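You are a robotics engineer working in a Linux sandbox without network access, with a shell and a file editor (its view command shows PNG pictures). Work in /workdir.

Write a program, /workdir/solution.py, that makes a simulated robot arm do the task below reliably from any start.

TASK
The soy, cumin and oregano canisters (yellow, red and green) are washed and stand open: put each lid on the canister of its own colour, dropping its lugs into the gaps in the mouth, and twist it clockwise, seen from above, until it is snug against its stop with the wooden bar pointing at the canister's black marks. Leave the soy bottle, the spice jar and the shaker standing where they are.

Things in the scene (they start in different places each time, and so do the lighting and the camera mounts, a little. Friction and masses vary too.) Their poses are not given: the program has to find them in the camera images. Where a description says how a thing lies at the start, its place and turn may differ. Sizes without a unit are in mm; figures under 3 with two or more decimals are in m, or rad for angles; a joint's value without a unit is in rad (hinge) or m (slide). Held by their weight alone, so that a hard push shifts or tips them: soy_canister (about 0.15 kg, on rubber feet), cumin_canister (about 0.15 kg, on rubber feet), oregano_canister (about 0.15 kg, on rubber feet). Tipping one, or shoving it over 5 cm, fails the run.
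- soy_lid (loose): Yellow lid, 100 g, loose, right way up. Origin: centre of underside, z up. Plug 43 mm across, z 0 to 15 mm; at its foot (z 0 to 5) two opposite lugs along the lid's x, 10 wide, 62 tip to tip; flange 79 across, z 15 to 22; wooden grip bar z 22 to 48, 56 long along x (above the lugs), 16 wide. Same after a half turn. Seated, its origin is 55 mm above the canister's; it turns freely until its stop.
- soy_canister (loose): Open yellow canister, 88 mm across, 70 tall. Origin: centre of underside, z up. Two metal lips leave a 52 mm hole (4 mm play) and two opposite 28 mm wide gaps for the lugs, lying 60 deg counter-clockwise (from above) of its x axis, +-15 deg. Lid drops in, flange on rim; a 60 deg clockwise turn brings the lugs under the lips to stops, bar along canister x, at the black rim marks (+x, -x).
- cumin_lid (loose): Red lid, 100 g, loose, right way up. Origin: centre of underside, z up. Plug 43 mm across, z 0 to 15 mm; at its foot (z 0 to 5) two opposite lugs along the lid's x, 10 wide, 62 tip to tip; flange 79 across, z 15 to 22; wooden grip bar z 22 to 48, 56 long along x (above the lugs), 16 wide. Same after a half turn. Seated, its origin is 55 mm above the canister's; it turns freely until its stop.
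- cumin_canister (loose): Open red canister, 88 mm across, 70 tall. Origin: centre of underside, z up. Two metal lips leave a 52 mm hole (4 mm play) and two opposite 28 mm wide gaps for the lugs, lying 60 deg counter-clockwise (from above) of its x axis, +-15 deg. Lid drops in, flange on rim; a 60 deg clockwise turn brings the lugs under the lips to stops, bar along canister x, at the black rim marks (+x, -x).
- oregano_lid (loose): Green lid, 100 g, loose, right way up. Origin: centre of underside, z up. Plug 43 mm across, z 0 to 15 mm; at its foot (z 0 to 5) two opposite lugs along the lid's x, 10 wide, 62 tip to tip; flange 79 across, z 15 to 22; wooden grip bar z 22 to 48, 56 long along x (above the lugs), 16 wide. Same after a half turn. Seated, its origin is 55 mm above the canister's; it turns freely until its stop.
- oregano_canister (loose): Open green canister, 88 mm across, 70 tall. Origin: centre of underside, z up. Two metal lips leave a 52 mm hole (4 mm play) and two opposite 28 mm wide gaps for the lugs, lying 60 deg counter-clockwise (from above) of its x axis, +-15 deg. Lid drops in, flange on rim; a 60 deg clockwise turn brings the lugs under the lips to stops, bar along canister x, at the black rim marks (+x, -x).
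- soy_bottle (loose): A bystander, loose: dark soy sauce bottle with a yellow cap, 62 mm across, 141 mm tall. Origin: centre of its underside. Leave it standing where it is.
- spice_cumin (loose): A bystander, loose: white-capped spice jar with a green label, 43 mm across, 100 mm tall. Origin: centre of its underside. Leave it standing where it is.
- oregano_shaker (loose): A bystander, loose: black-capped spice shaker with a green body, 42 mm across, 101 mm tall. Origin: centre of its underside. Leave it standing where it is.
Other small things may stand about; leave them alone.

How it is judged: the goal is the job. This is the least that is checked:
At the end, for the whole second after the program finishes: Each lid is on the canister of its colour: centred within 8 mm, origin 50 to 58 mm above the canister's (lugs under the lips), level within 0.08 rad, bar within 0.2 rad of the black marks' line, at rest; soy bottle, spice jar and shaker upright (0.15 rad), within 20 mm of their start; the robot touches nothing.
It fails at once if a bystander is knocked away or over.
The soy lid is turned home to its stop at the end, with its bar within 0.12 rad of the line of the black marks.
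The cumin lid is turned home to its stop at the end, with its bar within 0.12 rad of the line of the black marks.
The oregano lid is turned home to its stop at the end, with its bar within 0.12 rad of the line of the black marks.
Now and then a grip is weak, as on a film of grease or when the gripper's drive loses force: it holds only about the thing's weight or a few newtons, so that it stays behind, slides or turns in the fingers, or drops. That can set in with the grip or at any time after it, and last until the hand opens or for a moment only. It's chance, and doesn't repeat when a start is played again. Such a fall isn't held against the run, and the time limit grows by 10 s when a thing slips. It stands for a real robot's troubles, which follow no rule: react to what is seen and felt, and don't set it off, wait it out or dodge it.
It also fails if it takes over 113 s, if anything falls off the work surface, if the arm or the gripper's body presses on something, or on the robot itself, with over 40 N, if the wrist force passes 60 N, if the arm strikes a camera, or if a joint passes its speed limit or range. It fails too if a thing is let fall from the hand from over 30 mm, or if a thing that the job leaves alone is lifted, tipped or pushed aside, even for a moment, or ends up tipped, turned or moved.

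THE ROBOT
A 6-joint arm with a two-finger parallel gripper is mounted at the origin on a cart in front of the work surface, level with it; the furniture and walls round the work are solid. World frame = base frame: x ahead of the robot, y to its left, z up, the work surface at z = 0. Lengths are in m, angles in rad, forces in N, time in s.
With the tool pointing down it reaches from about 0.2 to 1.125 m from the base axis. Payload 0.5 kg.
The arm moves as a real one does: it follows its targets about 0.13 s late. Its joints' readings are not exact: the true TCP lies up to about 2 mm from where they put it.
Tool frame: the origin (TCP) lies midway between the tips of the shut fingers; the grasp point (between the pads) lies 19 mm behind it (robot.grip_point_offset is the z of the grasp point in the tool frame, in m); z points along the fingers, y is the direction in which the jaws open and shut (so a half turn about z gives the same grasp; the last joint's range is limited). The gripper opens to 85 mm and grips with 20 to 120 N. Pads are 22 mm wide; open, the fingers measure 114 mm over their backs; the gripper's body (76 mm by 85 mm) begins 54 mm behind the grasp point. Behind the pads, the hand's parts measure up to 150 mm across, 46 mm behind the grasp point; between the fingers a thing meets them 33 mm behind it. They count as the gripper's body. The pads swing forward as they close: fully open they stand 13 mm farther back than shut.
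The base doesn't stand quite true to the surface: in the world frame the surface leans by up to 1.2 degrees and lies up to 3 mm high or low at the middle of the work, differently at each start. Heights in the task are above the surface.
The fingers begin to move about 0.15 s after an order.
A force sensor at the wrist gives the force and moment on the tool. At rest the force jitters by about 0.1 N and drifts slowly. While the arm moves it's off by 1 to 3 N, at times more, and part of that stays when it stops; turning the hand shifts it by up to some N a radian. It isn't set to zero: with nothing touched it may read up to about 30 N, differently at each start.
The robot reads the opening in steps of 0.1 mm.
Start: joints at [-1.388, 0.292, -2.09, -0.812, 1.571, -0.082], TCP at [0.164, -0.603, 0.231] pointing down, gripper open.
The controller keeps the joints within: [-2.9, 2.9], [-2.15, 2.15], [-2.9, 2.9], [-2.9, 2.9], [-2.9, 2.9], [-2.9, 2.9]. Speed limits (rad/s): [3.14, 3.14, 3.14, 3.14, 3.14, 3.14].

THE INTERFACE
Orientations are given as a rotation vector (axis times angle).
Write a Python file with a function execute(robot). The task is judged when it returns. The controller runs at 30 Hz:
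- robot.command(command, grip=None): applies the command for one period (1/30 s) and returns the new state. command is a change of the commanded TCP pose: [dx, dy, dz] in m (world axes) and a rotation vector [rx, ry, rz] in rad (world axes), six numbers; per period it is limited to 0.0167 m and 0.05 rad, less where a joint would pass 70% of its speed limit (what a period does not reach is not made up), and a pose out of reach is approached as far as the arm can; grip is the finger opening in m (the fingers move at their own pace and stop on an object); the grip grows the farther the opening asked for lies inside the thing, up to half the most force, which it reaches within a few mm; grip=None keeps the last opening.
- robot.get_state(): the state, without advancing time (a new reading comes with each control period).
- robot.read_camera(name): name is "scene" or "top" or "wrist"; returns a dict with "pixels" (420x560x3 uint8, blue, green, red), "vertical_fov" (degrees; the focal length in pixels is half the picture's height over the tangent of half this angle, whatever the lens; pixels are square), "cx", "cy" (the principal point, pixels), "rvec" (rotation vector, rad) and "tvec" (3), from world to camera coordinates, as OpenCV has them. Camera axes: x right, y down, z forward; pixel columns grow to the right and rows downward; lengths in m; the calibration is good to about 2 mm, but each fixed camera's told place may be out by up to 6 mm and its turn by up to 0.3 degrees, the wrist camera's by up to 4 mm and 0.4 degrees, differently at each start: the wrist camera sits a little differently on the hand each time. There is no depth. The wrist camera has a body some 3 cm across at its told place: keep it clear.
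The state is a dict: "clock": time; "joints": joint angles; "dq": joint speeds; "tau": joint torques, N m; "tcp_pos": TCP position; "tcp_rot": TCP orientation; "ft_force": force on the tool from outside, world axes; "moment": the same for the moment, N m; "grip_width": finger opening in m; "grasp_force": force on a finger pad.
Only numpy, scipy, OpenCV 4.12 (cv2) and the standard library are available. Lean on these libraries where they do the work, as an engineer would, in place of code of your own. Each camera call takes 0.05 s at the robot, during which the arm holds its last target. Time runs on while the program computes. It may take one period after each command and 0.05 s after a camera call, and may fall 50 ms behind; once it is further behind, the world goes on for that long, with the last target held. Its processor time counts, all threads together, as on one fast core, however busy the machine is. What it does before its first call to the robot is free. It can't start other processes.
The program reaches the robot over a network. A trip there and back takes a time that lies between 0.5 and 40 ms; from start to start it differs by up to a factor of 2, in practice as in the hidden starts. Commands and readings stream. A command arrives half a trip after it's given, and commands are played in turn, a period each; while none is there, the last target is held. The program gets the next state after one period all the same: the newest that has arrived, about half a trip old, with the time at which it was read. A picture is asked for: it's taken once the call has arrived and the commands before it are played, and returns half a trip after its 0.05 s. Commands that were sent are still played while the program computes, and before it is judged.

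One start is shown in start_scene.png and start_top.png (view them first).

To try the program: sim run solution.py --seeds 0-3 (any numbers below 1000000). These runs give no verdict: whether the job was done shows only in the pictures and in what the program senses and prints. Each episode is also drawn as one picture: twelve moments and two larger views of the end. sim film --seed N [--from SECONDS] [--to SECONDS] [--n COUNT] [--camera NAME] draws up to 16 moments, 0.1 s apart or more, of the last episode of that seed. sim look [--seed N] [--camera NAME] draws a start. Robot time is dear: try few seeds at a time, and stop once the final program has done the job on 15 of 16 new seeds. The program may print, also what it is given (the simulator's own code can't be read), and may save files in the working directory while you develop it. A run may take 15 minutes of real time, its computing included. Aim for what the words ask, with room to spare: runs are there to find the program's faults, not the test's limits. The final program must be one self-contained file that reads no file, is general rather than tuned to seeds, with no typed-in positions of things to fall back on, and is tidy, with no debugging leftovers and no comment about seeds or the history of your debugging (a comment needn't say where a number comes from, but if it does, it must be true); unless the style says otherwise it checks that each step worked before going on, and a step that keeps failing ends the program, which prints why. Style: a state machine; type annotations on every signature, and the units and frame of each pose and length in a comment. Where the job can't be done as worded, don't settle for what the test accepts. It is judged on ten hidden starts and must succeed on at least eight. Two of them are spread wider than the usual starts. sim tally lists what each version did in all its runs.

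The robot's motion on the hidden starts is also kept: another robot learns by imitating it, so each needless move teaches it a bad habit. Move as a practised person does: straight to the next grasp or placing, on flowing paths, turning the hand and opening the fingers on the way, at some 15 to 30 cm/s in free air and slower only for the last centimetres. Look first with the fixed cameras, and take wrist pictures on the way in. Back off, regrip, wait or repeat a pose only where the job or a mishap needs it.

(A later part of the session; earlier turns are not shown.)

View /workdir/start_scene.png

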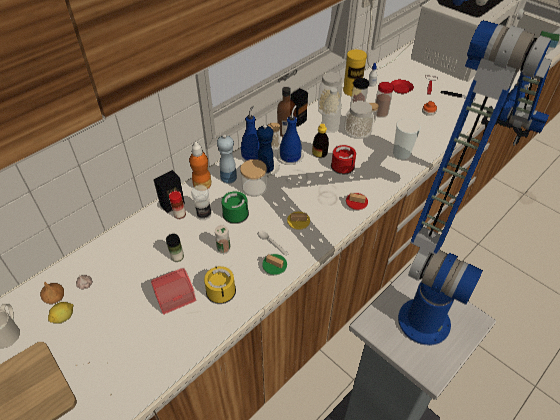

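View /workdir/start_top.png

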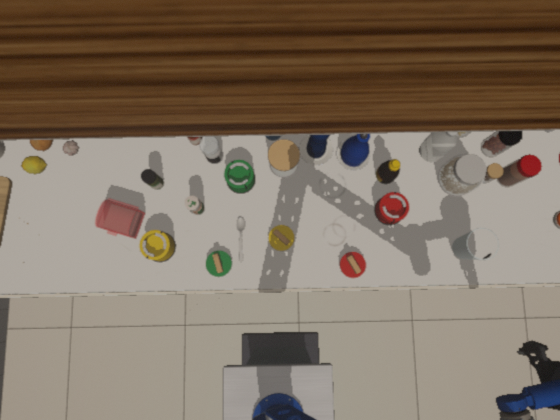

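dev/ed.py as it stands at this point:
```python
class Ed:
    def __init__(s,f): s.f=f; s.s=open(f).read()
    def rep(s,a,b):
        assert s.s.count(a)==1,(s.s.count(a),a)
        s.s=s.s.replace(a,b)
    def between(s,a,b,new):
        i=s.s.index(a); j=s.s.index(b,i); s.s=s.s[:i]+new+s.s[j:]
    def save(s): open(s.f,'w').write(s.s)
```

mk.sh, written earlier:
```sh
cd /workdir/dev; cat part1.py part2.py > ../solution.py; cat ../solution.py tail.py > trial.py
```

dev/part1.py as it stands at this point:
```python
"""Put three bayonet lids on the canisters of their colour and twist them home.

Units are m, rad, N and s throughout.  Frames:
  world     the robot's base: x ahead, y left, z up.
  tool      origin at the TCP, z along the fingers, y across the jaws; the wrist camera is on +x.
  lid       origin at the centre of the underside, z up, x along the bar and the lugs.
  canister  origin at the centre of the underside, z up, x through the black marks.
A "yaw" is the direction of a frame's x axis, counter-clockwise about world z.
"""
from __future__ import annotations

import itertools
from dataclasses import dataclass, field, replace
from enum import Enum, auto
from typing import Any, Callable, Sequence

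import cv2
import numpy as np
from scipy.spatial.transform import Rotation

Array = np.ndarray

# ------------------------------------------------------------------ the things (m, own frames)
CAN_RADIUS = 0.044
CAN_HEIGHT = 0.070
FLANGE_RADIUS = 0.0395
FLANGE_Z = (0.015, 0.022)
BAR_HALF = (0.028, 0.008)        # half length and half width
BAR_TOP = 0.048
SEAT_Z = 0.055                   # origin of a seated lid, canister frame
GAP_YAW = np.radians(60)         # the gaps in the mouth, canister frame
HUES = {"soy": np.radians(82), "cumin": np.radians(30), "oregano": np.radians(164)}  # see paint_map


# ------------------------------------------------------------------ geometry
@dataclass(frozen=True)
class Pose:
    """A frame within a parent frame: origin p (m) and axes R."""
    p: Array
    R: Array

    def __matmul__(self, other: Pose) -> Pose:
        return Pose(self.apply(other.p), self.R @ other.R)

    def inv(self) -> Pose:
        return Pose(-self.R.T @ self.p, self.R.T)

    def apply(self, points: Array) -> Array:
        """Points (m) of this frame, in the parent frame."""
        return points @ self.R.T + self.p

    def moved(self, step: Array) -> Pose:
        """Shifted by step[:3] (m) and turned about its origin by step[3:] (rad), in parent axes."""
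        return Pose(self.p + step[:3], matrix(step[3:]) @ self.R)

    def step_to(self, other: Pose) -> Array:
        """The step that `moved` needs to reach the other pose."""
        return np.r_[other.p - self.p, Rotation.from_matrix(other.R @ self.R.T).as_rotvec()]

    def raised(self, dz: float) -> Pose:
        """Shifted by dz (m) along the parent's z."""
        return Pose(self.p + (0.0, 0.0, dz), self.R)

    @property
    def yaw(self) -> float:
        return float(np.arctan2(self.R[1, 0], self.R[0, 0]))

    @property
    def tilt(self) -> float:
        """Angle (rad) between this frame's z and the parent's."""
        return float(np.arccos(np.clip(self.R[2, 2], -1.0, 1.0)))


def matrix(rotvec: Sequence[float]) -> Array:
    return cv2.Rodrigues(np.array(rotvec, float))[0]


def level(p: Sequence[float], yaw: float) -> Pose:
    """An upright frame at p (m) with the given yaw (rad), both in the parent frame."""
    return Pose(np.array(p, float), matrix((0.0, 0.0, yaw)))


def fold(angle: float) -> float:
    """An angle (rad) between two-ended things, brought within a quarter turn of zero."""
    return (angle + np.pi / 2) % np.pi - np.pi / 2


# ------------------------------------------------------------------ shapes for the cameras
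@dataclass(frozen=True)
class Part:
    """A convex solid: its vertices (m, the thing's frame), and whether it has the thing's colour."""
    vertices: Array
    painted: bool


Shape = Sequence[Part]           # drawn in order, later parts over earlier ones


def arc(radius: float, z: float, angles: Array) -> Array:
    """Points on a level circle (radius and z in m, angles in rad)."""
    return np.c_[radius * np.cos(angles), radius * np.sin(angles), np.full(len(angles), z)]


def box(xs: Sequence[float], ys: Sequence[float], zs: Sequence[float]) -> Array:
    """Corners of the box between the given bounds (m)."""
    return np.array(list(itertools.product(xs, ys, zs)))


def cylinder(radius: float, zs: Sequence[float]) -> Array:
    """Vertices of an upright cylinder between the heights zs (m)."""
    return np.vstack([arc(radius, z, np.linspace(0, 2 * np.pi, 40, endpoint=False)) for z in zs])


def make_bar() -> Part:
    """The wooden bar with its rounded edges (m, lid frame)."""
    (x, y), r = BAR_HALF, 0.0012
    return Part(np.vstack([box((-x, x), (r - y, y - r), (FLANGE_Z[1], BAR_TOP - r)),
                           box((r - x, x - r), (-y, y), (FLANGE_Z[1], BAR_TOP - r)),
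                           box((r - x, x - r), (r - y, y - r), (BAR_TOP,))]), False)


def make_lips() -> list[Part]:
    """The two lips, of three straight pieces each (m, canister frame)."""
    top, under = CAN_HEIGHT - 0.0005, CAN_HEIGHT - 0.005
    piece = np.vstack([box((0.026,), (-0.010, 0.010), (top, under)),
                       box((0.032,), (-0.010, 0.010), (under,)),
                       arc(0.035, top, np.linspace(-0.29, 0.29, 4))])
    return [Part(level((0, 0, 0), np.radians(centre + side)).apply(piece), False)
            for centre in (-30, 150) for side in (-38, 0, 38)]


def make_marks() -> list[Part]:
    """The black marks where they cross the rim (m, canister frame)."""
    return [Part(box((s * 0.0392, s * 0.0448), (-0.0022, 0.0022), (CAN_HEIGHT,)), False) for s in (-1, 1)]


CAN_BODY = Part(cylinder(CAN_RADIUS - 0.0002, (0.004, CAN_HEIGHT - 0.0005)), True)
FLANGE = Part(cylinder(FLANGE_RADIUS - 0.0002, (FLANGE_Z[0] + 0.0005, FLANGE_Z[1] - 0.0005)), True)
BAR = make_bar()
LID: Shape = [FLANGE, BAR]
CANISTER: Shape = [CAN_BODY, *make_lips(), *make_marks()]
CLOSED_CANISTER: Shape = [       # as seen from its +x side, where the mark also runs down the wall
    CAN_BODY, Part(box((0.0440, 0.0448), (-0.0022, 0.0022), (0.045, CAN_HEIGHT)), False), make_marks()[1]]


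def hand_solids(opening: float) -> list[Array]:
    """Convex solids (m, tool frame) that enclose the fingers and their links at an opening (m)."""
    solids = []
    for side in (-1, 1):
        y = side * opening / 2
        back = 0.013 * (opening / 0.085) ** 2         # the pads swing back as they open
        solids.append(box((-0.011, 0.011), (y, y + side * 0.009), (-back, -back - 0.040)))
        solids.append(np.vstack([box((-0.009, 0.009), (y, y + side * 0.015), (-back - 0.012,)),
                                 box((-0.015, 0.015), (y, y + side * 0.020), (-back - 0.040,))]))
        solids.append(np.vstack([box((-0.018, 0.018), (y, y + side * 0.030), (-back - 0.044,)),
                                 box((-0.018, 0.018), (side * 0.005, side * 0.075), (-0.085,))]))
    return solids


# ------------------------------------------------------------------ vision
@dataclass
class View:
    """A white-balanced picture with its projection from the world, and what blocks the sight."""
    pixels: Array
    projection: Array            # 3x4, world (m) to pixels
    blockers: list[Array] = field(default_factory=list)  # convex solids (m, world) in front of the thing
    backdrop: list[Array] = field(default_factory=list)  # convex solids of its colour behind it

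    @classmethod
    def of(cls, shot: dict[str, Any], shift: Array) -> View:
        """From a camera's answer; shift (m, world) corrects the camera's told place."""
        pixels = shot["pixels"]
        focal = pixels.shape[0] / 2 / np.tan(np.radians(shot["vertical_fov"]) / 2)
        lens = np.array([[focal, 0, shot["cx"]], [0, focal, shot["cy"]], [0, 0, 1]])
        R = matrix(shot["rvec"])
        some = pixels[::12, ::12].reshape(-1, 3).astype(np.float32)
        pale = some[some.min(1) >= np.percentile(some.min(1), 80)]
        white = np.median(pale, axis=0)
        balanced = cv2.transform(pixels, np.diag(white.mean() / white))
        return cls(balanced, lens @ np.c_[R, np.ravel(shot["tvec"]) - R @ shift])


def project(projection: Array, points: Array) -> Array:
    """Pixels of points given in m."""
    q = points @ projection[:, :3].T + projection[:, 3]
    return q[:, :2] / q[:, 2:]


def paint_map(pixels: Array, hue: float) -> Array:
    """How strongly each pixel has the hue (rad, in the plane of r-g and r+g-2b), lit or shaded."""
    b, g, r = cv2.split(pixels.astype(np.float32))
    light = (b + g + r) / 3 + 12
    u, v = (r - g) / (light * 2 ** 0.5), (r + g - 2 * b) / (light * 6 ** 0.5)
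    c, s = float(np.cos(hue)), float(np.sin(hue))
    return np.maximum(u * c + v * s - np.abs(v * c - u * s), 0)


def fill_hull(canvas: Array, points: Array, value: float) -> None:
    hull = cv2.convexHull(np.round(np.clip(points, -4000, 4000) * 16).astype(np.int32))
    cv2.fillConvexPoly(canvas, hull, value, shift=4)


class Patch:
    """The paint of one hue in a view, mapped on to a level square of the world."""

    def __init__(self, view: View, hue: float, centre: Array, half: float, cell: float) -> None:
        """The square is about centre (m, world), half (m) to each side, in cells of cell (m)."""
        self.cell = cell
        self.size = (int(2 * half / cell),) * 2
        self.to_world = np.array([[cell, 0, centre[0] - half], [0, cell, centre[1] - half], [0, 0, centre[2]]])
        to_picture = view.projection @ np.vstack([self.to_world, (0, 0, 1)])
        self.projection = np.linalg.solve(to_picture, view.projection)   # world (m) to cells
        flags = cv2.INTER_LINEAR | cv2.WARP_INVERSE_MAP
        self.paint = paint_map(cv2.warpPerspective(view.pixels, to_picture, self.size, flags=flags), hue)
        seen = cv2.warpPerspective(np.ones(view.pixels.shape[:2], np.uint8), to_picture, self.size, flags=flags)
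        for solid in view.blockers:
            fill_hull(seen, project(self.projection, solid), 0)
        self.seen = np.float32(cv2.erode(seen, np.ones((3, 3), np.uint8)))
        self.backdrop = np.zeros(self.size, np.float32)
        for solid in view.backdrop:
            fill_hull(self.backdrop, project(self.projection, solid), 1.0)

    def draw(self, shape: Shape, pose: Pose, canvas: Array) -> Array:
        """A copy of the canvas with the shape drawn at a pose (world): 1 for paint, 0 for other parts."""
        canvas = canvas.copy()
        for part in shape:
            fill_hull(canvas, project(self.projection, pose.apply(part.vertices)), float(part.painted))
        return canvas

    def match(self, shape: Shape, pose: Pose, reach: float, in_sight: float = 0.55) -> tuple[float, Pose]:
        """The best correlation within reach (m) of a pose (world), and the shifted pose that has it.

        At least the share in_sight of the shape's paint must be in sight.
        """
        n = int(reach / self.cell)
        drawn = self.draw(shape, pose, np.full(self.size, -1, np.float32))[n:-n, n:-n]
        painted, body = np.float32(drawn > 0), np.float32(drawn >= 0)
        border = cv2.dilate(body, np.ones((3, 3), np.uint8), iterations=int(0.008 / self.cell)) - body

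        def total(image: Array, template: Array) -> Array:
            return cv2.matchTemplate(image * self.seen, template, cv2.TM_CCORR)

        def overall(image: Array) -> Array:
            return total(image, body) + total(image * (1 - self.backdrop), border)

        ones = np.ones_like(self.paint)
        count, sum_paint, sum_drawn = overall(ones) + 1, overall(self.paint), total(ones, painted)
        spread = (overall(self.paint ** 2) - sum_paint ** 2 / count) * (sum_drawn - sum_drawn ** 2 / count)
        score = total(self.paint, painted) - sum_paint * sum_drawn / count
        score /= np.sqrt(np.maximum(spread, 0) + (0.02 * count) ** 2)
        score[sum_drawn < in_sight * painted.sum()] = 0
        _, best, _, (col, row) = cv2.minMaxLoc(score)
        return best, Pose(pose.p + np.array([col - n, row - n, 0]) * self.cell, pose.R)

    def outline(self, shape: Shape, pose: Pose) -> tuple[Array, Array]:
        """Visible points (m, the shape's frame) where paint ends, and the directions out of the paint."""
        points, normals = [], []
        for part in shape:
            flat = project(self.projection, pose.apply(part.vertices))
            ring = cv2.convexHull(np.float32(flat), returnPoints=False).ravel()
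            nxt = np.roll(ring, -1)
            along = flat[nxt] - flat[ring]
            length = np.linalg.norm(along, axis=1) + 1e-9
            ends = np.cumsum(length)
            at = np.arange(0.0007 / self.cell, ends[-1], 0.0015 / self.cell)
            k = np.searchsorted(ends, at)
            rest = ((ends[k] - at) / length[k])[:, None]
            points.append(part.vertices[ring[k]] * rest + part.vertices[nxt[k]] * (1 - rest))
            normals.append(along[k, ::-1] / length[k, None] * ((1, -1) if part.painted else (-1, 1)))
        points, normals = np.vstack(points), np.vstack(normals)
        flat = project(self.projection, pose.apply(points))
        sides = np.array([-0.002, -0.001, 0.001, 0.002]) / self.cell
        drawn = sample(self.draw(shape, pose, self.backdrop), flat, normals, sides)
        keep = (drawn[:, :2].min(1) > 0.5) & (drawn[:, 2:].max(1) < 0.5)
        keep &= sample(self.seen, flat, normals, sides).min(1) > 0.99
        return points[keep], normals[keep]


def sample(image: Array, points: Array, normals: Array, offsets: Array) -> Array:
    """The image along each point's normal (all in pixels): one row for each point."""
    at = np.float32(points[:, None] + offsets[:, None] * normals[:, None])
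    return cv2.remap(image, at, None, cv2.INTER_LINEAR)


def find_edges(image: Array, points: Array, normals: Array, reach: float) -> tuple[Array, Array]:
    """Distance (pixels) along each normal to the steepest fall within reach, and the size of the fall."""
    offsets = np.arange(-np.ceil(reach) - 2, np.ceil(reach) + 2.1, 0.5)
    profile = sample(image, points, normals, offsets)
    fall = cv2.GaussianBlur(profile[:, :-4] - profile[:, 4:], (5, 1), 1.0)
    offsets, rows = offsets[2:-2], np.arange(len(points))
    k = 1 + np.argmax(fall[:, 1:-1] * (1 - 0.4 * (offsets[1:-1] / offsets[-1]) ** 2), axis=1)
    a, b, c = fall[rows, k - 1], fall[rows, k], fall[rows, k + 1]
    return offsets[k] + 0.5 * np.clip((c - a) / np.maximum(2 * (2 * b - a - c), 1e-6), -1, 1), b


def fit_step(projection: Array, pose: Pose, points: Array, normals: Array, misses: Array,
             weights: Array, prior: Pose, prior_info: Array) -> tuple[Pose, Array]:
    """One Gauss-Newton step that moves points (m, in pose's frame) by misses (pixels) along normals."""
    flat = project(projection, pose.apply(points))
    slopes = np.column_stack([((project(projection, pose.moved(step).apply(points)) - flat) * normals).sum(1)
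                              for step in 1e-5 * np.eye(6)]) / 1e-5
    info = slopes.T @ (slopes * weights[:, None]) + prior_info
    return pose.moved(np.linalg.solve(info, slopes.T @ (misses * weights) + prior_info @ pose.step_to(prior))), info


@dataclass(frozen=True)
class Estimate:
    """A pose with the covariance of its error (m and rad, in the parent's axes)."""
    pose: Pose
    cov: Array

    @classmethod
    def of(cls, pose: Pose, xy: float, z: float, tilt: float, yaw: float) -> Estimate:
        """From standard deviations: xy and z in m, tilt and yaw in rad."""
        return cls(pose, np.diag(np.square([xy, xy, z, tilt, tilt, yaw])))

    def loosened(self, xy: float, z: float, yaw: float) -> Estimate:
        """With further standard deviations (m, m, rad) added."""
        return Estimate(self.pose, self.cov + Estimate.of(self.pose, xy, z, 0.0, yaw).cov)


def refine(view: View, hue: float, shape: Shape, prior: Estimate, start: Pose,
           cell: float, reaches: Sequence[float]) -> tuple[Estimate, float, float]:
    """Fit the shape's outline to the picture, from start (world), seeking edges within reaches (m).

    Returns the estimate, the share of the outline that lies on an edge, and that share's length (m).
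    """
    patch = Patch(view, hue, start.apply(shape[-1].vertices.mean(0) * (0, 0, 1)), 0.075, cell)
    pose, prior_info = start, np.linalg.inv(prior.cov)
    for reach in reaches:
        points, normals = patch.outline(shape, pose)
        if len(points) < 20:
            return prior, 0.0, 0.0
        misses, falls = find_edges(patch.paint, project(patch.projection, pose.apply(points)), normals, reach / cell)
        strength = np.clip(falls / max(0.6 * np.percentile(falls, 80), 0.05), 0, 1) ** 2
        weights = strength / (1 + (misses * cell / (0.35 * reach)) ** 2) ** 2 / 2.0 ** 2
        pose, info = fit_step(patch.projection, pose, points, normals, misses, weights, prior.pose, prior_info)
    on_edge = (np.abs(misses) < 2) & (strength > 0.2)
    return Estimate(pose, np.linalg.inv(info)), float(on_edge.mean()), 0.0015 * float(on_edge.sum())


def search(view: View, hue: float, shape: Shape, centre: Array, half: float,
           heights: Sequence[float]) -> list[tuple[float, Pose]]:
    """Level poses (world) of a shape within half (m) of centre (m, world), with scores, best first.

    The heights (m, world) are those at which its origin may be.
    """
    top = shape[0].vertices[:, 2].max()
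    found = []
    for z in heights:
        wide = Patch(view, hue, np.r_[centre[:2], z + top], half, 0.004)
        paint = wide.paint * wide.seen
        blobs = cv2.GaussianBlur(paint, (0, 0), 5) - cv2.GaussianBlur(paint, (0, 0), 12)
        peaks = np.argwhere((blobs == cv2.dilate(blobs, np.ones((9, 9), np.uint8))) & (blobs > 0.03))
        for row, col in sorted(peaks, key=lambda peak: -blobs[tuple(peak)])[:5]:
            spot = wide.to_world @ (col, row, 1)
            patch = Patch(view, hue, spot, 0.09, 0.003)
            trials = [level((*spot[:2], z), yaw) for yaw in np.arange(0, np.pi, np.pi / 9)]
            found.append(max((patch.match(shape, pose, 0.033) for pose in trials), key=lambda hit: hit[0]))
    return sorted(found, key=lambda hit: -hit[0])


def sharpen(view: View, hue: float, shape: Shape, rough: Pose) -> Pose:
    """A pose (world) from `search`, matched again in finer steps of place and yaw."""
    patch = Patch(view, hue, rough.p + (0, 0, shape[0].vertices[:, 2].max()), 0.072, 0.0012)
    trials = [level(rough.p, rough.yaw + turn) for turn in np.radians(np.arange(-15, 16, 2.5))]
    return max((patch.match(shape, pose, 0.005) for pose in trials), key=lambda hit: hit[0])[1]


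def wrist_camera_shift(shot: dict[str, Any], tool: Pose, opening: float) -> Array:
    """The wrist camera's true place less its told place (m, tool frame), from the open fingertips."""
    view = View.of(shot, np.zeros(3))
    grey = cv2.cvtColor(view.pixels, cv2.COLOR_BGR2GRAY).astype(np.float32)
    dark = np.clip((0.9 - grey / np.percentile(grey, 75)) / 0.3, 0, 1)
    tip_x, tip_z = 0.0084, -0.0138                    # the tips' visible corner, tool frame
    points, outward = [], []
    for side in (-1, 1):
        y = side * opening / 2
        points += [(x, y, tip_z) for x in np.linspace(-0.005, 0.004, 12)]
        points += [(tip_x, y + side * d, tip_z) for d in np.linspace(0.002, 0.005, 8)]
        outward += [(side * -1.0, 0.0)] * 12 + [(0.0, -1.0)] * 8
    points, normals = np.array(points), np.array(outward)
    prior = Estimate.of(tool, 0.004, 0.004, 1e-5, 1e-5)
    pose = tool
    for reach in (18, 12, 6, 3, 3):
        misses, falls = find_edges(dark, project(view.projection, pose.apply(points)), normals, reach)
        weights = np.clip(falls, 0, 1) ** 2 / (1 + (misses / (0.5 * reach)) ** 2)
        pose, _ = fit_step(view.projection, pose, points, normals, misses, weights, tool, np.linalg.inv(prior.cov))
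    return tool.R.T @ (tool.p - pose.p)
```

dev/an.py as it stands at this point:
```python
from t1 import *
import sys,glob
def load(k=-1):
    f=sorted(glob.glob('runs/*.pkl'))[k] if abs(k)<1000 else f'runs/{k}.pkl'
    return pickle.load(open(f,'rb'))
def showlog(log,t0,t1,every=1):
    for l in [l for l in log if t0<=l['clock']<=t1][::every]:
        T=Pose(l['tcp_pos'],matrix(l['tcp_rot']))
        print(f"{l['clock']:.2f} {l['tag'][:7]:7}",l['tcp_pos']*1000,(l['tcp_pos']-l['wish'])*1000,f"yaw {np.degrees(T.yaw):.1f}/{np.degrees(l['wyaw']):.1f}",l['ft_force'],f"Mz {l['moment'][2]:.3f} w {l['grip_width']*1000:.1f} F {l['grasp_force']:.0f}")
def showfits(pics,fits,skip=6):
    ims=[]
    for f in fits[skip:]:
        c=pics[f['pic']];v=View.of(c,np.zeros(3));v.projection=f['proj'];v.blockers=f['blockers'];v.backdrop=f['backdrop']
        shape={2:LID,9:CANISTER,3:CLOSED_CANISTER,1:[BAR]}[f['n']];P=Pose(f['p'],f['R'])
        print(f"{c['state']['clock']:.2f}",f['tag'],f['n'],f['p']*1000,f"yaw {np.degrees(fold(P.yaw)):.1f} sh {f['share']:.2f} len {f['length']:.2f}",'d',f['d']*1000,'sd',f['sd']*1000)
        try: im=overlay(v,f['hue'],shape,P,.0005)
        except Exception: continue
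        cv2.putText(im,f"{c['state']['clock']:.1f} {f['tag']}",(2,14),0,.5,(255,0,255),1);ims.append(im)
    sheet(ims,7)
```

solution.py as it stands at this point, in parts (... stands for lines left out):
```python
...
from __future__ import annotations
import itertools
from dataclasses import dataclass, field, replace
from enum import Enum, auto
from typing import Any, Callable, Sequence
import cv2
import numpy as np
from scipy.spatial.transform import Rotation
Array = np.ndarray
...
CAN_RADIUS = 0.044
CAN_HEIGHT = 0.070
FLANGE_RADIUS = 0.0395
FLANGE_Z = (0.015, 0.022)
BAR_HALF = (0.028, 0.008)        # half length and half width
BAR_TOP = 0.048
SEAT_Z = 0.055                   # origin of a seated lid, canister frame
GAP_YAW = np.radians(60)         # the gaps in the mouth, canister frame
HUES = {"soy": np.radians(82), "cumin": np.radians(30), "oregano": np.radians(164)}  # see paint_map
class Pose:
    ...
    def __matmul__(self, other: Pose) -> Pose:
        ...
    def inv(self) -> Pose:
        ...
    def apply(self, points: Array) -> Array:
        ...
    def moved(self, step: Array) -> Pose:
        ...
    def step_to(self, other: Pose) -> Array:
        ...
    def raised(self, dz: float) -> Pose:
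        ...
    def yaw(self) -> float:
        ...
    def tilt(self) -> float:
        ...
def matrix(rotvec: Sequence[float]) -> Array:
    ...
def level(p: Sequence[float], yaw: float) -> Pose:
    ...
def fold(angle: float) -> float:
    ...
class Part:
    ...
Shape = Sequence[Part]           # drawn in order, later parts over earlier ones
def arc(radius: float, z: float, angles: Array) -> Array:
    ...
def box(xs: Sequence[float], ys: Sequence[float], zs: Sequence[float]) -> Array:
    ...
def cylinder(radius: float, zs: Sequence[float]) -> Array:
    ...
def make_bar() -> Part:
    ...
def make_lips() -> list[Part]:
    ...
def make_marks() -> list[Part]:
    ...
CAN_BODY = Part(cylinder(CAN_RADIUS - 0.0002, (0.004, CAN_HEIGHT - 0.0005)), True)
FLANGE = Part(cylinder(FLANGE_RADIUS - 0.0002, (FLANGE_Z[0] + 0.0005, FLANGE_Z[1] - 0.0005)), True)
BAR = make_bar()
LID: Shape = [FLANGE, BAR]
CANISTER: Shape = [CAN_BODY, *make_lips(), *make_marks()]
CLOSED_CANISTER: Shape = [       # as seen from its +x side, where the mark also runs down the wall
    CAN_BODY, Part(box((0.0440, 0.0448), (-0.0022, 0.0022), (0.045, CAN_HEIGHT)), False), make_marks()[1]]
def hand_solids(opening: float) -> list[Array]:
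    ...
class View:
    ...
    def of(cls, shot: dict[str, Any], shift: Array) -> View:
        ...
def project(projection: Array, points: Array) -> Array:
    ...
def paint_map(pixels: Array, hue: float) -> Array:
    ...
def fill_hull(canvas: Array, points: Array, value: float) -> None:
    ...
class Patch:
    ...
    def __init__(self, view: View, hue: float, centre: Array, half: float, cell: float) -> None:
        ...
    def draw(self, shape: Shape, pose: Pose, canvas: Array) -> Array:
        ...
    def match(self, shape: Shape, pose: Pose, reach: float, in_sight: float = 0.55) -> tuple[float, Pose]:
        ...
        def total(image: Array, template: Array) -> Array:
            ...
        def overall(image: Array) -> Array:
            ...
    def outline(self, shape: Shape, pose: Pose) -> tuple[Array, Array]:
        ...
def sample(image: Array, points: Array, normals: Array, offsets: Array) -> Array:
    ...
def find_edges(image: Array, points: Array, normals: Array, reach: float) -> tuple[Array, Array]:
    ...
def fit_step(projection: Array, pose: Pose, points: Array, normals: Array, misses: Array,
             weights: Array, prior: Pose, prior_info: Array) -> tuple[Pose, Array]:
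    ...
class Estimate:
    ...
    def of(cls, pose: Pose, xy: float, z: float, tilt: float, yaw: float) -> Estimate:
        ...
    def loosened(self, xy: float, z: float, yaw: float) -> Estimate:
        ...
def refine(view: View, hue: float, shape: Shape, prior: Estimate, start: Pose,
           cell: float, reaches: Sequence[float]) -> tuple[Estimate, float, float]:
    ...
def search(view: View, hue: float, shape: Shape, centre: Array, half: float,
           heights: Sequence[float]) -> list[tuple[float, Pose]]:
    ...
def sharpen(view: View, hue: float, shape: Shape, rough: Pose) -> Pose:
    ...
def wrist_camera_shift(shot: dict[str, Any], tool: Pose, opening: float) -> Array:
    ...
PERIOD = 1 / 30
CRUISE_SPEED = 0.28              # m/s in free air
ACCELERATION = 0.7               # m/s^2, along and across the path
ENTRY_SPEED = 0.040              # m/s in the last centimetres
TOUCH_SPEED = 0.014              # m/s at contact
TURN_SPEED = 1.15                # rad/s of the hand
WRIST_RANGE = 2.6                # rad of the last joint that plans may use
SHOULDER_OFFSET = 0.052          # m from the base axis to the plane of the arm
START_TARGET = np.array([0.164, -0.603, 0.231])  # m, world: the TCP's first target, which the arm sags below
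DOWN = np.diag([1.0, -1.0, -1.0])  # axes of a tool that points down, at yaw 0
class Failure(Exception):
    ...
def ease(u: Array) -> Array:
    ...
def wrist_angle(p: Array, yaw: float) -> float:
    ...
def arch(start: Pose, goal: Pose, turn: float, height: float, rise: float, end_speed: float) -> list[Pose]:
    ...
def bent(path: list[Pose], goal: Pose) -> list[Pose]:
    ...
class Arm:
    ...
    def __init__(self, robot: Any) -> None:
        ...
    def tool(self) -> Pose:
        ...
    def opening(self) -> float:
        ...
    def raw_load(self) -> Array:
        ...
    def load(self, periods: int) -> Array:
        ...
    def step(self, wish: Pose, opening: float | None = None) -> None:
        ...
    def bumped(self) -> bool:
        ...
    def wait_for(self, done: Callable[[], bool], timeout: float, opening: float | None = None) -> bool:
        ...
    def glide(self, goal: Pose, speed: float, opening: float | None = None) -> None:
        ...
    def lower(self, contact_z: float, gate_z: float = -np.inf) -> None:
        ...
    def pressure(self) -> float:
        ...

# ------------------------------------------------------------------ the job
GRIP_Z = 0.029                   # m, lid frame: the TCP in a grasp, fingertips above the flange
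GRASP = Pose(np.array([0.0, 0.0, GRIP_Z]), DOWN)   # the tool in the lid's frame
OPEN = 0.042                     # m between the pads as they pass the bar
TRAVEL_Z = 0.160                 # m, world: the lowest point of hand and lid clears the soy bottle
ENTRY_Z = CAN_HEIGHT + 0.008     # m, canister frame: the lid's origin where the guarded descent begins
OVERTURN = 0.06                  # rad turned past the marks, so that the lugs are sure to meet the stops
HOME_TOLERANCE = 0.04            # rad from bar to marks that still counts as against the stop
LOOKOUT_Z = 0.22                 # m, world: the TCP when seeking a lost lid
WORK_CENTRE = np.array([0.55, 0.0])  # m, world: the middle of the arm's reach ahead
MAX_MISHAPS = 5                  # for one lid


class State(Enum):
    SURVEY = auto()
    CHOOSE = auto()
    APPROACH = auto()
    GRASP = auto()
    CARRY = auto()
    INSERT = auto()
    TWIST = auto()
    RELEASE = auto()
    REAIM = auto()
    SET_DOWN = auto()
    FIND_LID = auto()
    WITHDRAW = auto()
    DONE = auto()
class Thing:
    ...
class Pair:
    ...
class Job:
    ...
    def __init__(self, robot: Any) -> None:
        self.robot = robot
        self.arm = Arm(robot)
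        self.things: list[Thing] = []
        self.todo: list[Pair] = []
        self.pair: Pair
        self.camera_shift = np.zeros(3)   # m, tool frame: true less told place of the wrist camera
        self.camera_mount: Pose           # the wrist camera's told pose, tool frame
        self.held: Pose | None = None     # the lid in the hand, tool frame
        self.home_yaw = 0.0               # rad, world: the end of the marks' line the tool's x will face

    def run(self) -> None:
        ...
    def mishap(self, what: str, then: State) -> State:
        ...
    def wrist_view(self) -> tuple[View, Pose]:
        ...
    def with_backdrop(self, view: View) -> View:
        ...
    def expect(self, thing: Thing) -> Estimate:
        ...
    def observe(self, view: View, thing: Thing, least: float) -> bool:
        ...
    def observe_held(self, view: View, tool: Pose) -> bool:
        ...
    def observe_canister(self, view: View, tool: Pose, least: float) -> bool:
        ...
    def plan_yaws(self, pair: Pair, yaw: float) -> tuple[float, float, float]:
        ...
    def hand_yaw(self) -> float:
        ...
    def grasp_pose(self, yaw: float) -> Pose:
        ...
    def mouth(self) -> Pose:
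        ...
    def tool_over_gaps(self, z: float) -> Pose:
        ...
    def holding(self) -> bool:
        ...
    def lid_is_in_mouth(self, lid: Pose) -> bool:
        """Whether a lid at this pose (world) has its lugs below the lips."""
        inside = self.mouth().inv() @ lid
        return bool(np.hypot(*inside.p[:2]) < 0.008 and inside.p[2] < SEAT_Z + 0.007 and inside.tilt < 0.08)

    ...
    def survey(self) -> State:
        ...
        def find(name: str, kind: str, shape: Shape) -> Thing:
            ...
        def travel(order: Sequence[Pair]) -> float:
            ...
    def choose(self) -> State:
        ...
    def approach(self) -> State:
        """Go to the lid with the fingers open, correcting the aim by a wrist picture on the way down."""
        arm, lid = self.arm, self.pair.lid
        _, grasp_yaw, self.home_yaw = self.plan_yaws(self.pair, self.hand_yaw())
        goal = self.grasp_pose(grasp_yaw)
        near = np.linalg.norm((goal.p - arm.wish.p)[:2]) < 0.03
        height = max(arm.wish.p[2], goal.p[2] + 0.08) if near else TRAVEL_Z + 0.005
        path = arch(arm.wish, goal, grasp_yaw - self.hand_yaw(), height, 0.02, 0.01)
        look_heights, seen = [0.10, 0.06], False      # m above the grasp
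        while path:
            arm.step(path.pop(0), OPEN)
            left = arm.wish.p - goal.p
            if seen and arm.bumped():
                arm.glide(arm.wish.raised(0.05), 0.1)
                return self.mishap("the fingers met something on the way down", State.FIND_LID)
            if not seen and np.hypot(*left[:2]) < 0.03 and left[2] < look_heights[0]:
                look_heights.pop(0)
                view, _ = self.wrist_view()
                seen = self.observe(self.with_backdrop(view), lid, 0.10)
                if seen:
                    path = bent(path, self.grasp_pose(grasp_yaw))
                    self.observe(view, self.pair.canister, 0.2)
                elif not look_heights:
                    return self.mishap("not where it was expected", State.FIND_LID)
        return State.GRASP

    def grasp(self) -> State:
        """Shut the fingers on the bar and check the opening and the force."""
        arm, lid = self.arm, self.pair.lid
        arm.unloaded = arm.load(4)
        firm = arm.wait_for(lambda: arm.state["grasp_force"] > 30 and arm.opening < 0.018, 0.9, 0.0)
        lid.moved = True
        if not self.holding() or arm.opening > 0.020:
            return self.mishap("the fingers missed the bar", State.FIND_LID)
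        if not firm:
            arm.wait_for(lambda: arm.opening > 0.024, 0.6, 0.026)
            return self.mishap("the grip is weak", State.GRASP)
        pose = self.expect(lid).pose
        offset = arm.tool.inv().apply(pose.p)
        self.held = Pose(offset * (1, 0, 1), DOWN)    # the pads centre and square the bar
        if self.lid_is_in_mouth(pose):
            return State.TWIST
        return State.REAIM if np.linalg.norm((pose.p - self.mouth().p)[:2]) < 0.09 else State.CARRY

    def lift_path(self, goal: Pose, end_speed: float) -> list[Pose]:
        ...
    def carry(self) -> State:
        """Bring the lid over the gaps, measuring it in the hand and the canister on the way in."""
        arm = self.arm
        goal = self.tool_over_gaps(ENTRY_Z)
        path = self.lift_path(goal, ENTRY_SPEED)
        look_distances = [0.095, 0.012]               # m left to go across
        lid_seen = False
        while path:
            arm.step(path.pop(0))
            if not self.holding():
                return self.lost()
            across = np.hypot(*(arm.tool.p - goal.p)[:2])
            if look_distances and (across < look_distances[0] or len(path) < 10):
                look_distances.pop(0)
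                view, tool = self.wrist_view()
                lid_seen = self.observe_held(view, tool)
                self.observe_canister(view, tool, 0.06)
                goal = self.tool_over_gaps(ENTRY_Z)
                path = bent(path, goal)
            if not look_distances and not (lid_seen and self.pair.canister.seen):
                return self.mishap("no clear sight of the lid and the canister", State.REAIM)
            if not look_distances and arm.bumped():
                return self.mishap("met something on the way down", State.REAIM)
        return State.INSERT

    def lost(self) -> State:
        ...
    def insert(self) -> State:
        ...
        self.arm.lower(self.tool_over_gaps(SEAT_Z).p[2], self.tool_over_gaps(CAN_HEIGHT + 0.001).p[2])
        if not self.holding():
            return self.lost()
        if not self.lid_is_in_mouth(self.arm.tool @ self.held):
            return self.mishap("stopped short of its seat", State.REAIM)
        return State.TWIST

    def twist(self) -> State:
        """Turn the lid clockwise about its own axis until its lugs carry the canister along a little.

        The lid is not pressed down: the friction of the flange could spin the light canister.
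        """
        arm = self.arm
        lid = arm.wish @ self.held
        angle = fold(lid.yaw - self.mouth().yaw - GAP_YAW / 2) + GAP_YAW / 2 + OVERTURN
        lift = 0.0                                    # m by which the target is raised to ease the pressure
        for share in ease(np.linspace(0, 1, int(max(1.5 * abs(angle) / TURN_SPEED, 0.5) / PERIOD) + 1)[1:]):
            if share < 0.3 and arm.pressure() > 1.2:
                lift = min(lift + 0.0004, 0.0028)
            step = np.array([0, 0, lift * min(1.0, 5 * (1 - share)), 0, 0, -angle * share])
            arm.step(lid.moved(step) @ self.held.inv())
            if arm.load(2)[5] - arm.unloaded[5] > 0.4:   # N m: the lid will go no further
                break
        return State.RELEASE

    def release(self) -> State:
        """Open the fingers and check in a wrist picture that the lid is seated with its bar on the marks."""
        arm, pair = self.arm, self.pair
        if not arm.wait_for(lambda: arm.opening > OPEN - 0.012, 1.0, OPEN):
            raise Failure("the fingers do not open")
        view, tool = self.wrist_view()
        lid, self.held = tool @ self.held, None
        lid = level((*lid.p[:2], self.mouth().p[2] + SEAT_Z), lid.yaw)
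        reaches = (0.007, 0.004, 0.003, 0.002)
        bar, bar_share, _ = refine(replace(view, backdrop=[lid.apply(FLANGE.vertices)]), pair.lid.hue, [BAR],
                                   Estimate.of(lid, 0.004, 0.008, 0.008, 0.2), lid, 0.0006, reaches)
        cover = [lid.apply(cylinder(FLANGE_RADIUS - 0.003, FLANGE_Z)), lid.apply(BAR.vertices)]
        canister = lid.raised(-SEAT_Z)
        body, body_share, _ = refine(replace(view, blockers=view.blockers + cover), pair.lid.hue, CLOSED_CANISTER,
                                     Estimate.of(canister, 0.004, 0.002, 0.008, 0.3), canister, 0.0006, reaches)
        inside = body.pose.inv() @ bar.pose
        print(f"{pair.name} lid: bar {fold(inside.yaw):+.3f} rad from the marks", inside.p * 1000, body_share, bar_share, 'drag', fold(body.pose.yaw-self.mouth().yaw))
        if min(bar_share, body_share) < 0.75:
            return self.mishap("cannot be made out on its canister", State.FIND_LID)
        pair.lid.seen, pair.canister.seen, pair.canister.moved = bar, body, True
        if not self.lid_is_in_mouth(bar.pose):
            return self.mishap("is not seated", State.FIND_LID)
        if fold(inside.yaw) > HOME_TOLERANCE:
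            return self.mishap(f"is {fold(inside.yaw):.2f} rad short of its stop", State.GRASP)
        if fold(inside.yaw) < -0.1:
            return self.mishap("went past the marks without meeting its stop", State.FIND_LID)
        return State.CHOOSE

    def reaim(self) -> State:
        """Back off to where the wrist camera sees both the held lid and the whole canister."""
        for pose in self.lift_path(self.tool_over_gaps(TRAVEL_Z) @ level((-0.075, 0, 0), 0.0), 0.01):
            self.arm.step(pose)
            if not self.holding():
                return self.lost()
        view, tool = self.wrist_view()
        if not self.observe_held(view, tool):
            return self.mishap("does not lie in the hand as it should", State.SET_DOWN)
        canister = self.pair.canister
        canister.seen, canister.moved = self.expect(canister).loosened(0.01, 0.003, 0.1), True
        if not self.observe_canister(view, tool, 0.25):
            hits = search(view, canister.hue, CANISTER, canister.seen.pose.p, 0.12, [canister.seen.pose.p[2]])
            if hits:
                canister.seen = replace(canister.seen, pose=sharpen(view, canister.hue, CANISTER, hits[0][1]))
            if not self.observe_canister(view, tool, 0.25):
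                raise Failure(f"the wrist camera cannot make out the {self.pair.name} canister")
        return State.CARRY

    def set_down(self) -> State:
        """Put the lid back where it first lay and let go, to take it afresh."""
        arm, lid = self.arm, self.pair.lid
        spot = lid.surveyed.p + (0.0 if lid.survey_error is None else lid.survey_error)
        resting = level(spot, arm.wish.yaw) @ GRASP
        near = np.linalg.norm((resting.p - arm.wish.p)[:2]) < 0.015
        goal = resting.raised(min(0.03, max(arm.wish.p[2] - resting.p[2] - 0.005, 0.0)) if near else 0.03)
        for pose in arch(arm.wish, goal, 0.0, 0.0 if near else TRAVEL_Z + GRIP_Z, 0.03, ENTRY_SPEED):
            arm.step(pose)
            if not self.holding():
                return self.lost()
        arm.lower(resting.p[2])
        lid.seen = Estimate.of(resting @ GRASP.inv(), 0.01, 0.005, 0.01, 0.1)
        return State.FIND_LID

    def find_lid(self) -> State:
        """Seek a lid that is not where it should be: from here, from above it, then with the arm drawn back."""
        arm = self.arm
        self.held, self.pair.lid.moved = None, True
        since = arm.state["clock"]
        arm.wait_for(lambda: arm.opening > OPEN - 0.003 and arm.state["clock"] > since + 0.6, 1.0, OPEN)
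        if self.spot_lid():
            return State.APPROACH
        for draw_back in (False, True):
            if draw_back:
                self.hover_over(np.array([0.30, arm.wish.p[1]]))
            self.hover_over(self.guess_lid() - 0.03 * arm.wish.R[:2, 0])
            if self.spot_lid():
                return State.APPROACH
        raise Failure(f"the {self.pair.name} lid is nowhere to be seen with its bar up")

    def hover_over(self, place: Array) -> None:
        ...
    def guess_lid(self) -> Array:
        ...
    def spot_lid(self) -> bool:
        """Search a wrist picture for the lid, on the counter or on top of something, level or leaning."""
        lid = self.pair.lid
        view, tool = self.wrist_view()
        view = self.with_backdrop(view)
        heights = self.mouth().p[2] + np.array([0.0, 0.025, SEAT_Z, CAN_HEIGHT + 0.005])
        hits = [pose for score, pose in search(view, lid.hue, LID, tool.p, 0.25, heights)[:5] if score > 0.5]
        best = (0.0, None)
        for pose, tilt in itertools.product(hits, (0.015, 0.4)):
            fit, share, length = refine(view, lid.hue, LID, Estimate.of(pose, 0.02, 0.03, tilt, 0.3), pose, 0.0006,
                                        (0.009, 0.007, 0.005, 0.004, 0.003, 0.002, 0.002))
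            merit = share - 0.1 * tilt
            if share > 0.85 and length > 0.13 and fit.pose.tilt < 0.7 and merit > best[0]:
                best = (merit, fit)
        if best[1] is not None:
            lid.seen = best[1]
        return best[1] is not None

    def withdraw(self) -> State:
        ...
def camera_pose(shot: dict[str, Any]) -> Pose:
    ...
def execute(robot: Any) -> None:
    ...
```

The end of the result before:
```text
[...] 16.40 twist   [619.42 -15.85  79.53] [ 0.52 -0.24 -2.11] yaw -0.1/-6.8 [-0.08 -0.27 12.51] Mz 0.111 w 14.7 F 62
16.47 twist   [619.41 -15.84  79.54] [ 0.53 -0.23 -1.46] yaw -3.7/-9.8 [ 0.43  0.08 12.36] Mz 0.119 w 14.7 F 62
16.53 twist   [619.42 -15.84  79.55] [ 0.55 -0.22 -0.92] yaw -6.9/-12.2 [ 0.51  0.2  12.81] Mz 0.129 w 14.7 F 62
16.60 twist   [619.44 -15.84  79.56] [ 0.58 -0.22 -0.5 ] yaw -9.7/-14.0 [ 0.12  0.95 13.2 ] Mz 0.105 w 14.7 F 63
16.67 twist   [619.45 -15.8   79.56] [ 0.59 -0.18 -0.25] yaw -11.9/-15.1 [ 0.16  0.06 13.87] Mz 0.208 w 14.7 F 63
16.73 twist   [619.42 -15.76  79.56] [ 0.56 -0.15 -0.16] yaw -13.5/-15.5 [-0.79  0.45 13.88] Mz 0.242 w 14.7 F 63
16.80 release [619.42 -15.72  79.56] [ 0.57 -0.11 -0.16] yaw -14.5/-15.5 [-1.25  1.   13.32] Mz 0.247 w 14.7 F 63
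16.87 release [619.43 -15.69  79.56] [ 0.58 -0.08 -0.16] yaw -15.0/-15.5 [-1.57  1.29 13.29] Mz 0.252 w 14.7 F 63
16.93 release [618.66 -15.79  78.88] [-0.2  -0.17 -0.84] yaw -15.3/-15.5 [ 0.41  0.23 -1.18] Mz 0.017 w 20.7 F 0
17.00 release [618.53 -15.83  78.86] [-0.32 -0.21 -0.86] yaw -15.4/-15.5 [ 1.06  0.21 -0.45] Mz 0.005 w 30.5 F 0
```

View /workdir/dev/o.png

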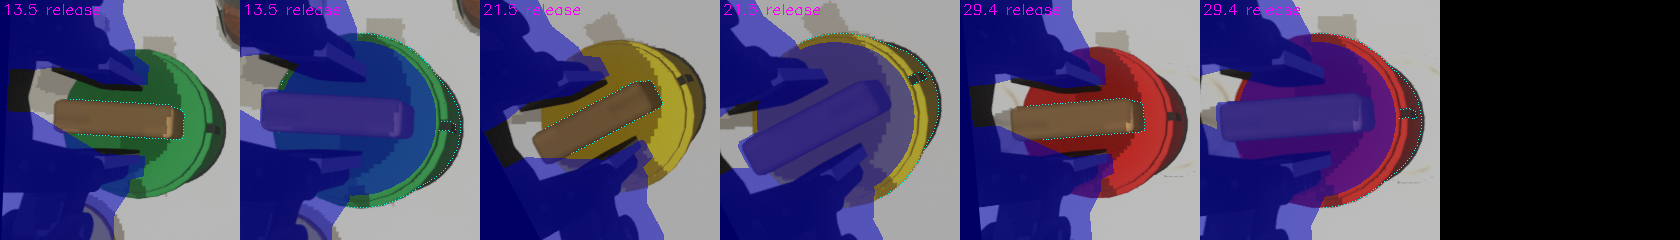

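```bash
cd /workdir/dev; python3 - <<'E'
from ed import Ed
e=Ed('part1.py')
e.between("CLOSED_CANISTER: Shape","\n\ndef hand_solids","")
e.rep('''def wrist_camera_shift(''','''def find_mark(view: View, hue: float, canister: Pose) -> float | None:
    """The angle (rad, canister frame) of the black mark on the +x half of the rim, if it shows."""
    patch = Patch(view, hue, canister.p + (0, 0, CAN_HEIGHT), 0.055, 0.0006)
    angles = np.radians(np.arange(-80, 80.1, 0.5))
    rings = np.float32([project(patch.projection, canister.apply(arc(radius, CAN_HEIGHT, angles)))
                        for radius in (0.041, 0.042)])
    paint = cv2.remap(patch.paint, rings, None, cv2.INTER_LINEAR).mean(0)
    seen = cv2.remap(patch.seen, rings, None, cv2.INTER_LINEAR).min(0)
    around = grey_closing(paint, size=25)
    dip = np.where(seen > 0.99, 1 - paint / (around + 0.03), 0.0) * (around > 0.4 * np.median(around))
    k = int(np.argmax(np.convolve(dip, np.ones(11), "same")))
    near = slice(max(k - 10, 0), k + 11)
    if np.mean(dip[max(k - 3, 0):k + 4]) < 0.5:
        return None
    return float(np.average(angles[near], weights=dip[near] ** 2))


def wrist_camera_shift(''')
e.rep("from scipy.spatial","from scipy.ndimage import grey_closing\nfrom scipy.spatial")
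e.save()
e=Ed('part2.py')
e.between("    def twist(","    def reaim(",'''    def twist(self) -> State:
        """Turn the lid clockwise about its own axis to the marks, and on until the stop is felt."""
        arm = self.arm
        lid = arm.wish @ self.held
        to_marks = fold(lid.yaw - self.mouth().yaw - GAP_YAW / 2) + GAP_YAW / 2
        turned = speed = 0.0
        self.stop_felt = False
        while turned < to_marks + OVERTURN[0 if self.stop_felt else 1]:
            braking = np.sqrt(0.25 ** 2 + 6.0 * max(to_marks - turned, 0.0))
            speed = min(speed + 4.0 * PERIOD, TURN_SPEED, braking)
            turned += speed * PERIOD
            arm.step(lid.moved(np.array([0, 0, 0, 0, 0, -turned])) @ self.held.inv())
            sliding = np.median([load[5] for load in arm.loads[-16:-4]])
            torque = arm.load(2)[5]
            if turned > to_marks - 0.03 and torque - sliding > 0.04:
                self.stop_felt = True
            if torque - arm.unloaded[5] > 0.6:        # N m: the lid will go no further
                break
        return State.RELEASE

    def release(self) -> State:
        """Open the fingers and check in a wrist picture that the lid is seated with its bar on the marks."""
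        arm, pair = self.arm, self.pair
        if not arm.wait_for(lambda: arm.opening > OPEN - 0.012, 1.0, OPEN):
            raise Failure("the fingers do not open")
        view, tool = self.wrist_view()
        lid, self.held = tool @ self.held, None
        lid = level((*lid.p[:2], self.mouth().p[2] + SEAT_Z), lid.yaw)
        reaches = (0.007, 0.004, 0.003, 0.002)
        bar, bar_share, _ = refine(replace(view, backdrop=[lid.apply(FLANGE.vertices)]), pair.lid.hue, [BAR],
                                   Estimate.of(lid, 0.004, 0.008, 0.008, 0.2), lid, 0.0006, reaches)
        cover = [lid.apply(cylinder(FLANGE_RADIUS - 0.004, FLANGE_Z)), lid.apply(BAR.vertices)]
        view, canister = replace(view, blockers=view.blockers + cover), lid.raised(-SEAT_Z)
        body, body_share, _ = refine(view, pair.lid.hue, [CAN_BODY],
                                     Estimate.of(canister, 0.004, 0.002, 0.008, 1e-4), canister, 0.0006, reaches)
        mark = find_mark(view, pair.lid.hue, body.pose)
        if min(bar_share, body_share) < 0.7 or mark is None:
            return self.mishap("cannot be made out on its canister", State.FIND_LID)
        pair.lid.seen, pair.canister.moved = bar, True
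        pair.canister.seen = Estimate.of(body.pose @ level((0, 0, 0), mark), 0.001, 0.002, 0.008, 0.02)
        if not self.lid_is_in_mouth(bar.pose):
            return self.mishap("is not seated", State.FIND_LID)
        short = fold(bar.pose.yaw - self.mouth().yaw)
        print('   DBG', short, self.stop_felt, (self.mouth().inv() @ bar.pose).p * 1000, bar_share, body_share)
        if short > HOME_TOLERANCE[0 if self.stop_felt else 1]:
            return self.mishap(f"is {short:.2f} rad short of its stop", State.GRASP)
        if short < -0.1:
            return self.mishap("went past the marks without meeting its stop", State.FIND_LID)
        print(f"{pair.name} lid: home, bar {short:+.3f} rad from the marks")
        return State.CHOOSE

''')
e.between("OVERTURN =","LOOKOUT_Z",'''OVERTURN = (0.04, 0.15)          # rad turned past the marks if the stop is felt, and at most if it is not
HOME_TOLERANCE = (0.07, 0.025)   # rad from bar to marks that counts as home, stop felt and not felt
FIRM_GRIP = 35.0                 # N on a pad; a sound grip has 60
''')
e.rep('arm.state["grasp_force"] > 30','arm.state["grasp_force"] > FIRM_GRIP')
e.rep("SEAT_Z + 0.007","SEAT_Z + 0.009")
e.rep("        self.home_yaw = 0.0 ","        self.stop_felt = False\n        self.home_yaw = 0.0 ")
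e.between("        near = np.linalg.norm((goal.p - arm.wish.p)[:2]) < 0.03","        while path:",'''        turn = grasp_yaw - self.hand_yaw()
        seen = np.hypot(*(goal.p - arm.wish.p)[:2]) < 0.008 and abs(turn) < 0.2   # just found, right below
        path = arch(arm.wish, goal, turn, 0.0 if seen else TRAVEL_Z + 0.005, 0.02, 0.01)
        look_heights = [0.10, 0.06]                   # m above the grasp
''')
e.rep('''        lid_seen = False
        while path:
            arm.step(path.pop(0))
            if not self.holding():
                return self.lost()
''','''        lid_seen, start = False, arm.wish.p
        while path:
            arm.step(path.pop(0))
            if not self.holding():
                return self.lost()
            if arm.state["grasp_force"] < FIRM_GRIP and np.hypot(*(arm.wish.p - start)[:2]) < 0.01 \\
                    and np.hypot(*(arm.wish.p - self.expect(self.pair.lid).pose.p)[:2]) < 0.015:
                return self.mishap("the grip has gone weak", State.SET_DOWN)
''')
e.between("    def set_down(","    def find_lid(",'''    def set_down(self) -> State:
        """Put the lid back on the counter where it was picked up, or else where it first lay."""
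        arm, lid = self.arm, self.pair.lid
        spot = self.expect(lid).pose.p
        if np.hypot(*(spot - self.mouth().p)[:2]) < 0.09 or spot[2] > self.mouth().p[2] + 0.015:
            spot = lid.surveyed.p
        resting = Pose(spot + (0, 0, GRIP_Z), matrix((0, 0, arm.wish.yaw)) @ DOWN)
        height = 0.0 if np.hypot(*(spot - arm.wish.p)[:2]) < 0.02 else TRAVEL_Z + GRIP_Z
        goal = resting.raised(np.clip(max(arm.wish.p[2], height) - resting.p[2] - 0.005, 0.0, 0.025))
        for pose in arch(arm.wish, goal, 0.0, height, 0.03, ENTRY_SPEED):
            arm.step(pose)
            if not self.holding():
                return self.lost()
        arm.lower(resting.p[2])
        lid.seen = Estimate.of(resting @ GRASP.inv(), 0.005, 0.005, 0.01, 0.1)
        return State.FIND_LID

''')
e.rep('''        view = self.with_backdrop(view)
        heights''','''        view = self.with_backdrop(view)
        heights''')
e.rep('''        best = (0.0, None)
''','''        hits.append(self.expect(lid).pose)
        best = (0.0, None)
''')
e.save()
E
cat > hook.py <<'E'
class Drop:
    """emulates a slip: opens the fingers a little at a random share of each lid's first carry"""
    def __init__(s): s.done={}; s.n=0; s.rng=None
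    def __call__(s,spy,c,g):
        j=spy.job
        if s.rng is None: s.rng=np.random.default_rng(int(abs(j.camera_shift[0])*1e8)+SALT)
        if spy.tag=='carry' and j.pair.name not in s.done:
            s.done[j.pair.name]=[s.rng.uniform(*SHARE),j.arm.wish.p.copy()]
        if spy.tag=='carry' and s.done[j.pair.name][0] is not None:
            sh,p0=s.done[j.pair.name]; m=j.mouth().p
            if np.hypot(*(j.arm.wish.p-p0)[:2])>sh*np.hypot(*(m-p0)[:2]):
                s.done[j.pair.name][0]=None; s.n=8; print('  INJECT',j.pair.name,round(sh,2),'left',np.hypot(*(j.arm.wish.p-m)[:2]).round(3))
        if s.n>0:
            s.n-=1
            if g is None: g=0.020 if s.n>3 else 0.0
        return c,g
HOOK=Drop(); SHARE=(0.3,0.99); SALT=0
E
echo 'cat trial.py hook.py > drop.py' >> mk.sh; sed -i 's/^VERB=True/VERB=False/' tail.py; sed -i 's/3:CLOSED_CANISTER,1:\[BAR\]}/1:[BAR] if f["backdrop"] else [CAN_BODY]}/' an.py; sh mk.sh; cd ..; sim run dev/drop.py --seeds 6-9
```

```text
seed 6: ran (15.76 s, 2.11 s of it while the program computed)
  peaks (forces smoothed over 0.04 s; joint_speed as a share of its limit): {'wrist_N': 4.25, 'joint_speed': 0.32}
  printed:
      [0.00] survey -> CHOOSE [-0.19 -1.87  2.32] 
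      INJECT cumin 0.79 left 0.069
    cumin lid: slipped out of the fingers
    stopped: the cumin lid is nowhere to be seen with its bar up
    saved /workdir/dev/runs/922090738.pkl
seed 7: ran (40.18 s, 1.75 s of it while the program computed)
  peaks (forces smoothed over 0.04 s; joint_speed as a share of its limit): {'wrist_N': 8.63, 'joint_speed': 0.51}
  printed:
      [0.00] survey -> CHOOSE [-0.22  0.43  0.42] 
      INJECT cumin 0.82 left 0.048
    cumin lid: slipped out of the fingers
       DBG -0.006820206593050937 True [ 1.24 -0.51 56.99] 1.0 0.9774436090225563
    cumin lid: home, bar -0.007 rad from the marks
      INJECT soy 0.88 left 0.047
    soy lid: slipped out of the fingers
       DBG -0.0059665432148152675 True [ 0.18 -0.68 55.32] 1.0 0.9851851851851852
    soy lid: home, bar -0.006 rad from the marks
      INJECT oregano 0.88 left 0.069
    oregano lid: slipped out of the fingers
    stopped: the oregano lid is nowhere to be seen with its bar up
    saved /workdir/dev/runs/922096853.pkl
seed 8: ran (16.3 s, 1.57 s of it while the program computed)
  peaks (forces smoothed over 0.04 s; joint_speed as a share of its limit): {'wrist_N': 8.3, 'joint_speed': 0.51}
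  printed:
      [0.00] survey -> CHOOSE [0.99 0.65 0.41] 
    oregano lid: the grip has gone weak
      INJECT oregano 0.31 left 0.083
    oregano lid: slipped out of the fingers
    stopped: the oregano lid is nowhere to be seen with its bar up
    saved /workdir/dev/runs/922093209.pkl
seed 9: ran (13.52 s, 1.93 s of it while the program computed)
  peaks (forces smoothed over 0.04 s; joint_speed as a share of its limit): {'wrist_N': 3.72, 'joint_speed': 0.25}
  printed:
      [0.00] survey -> CHOOSE [-0.45 -2.3   0.57] 
      INJECT cumin 0.3 left 0.332
    cumin lid: slipped out of the fingers
    stopped: the cumin lid is nowhere to be seen with its bar up
    saved /workdir/dev/runs/922090823.pkl
seed 6 drawn, picture: /workdir/pics/film_22_6.png
seed 7 drawn, picture: /workdir/pics/film_22_7.png
seed 8 drawn, picture: /workdir/pics/film_22_8.png
seed 9 drawn, picture: /workdir/pics/film_22_9.png
4 run
```

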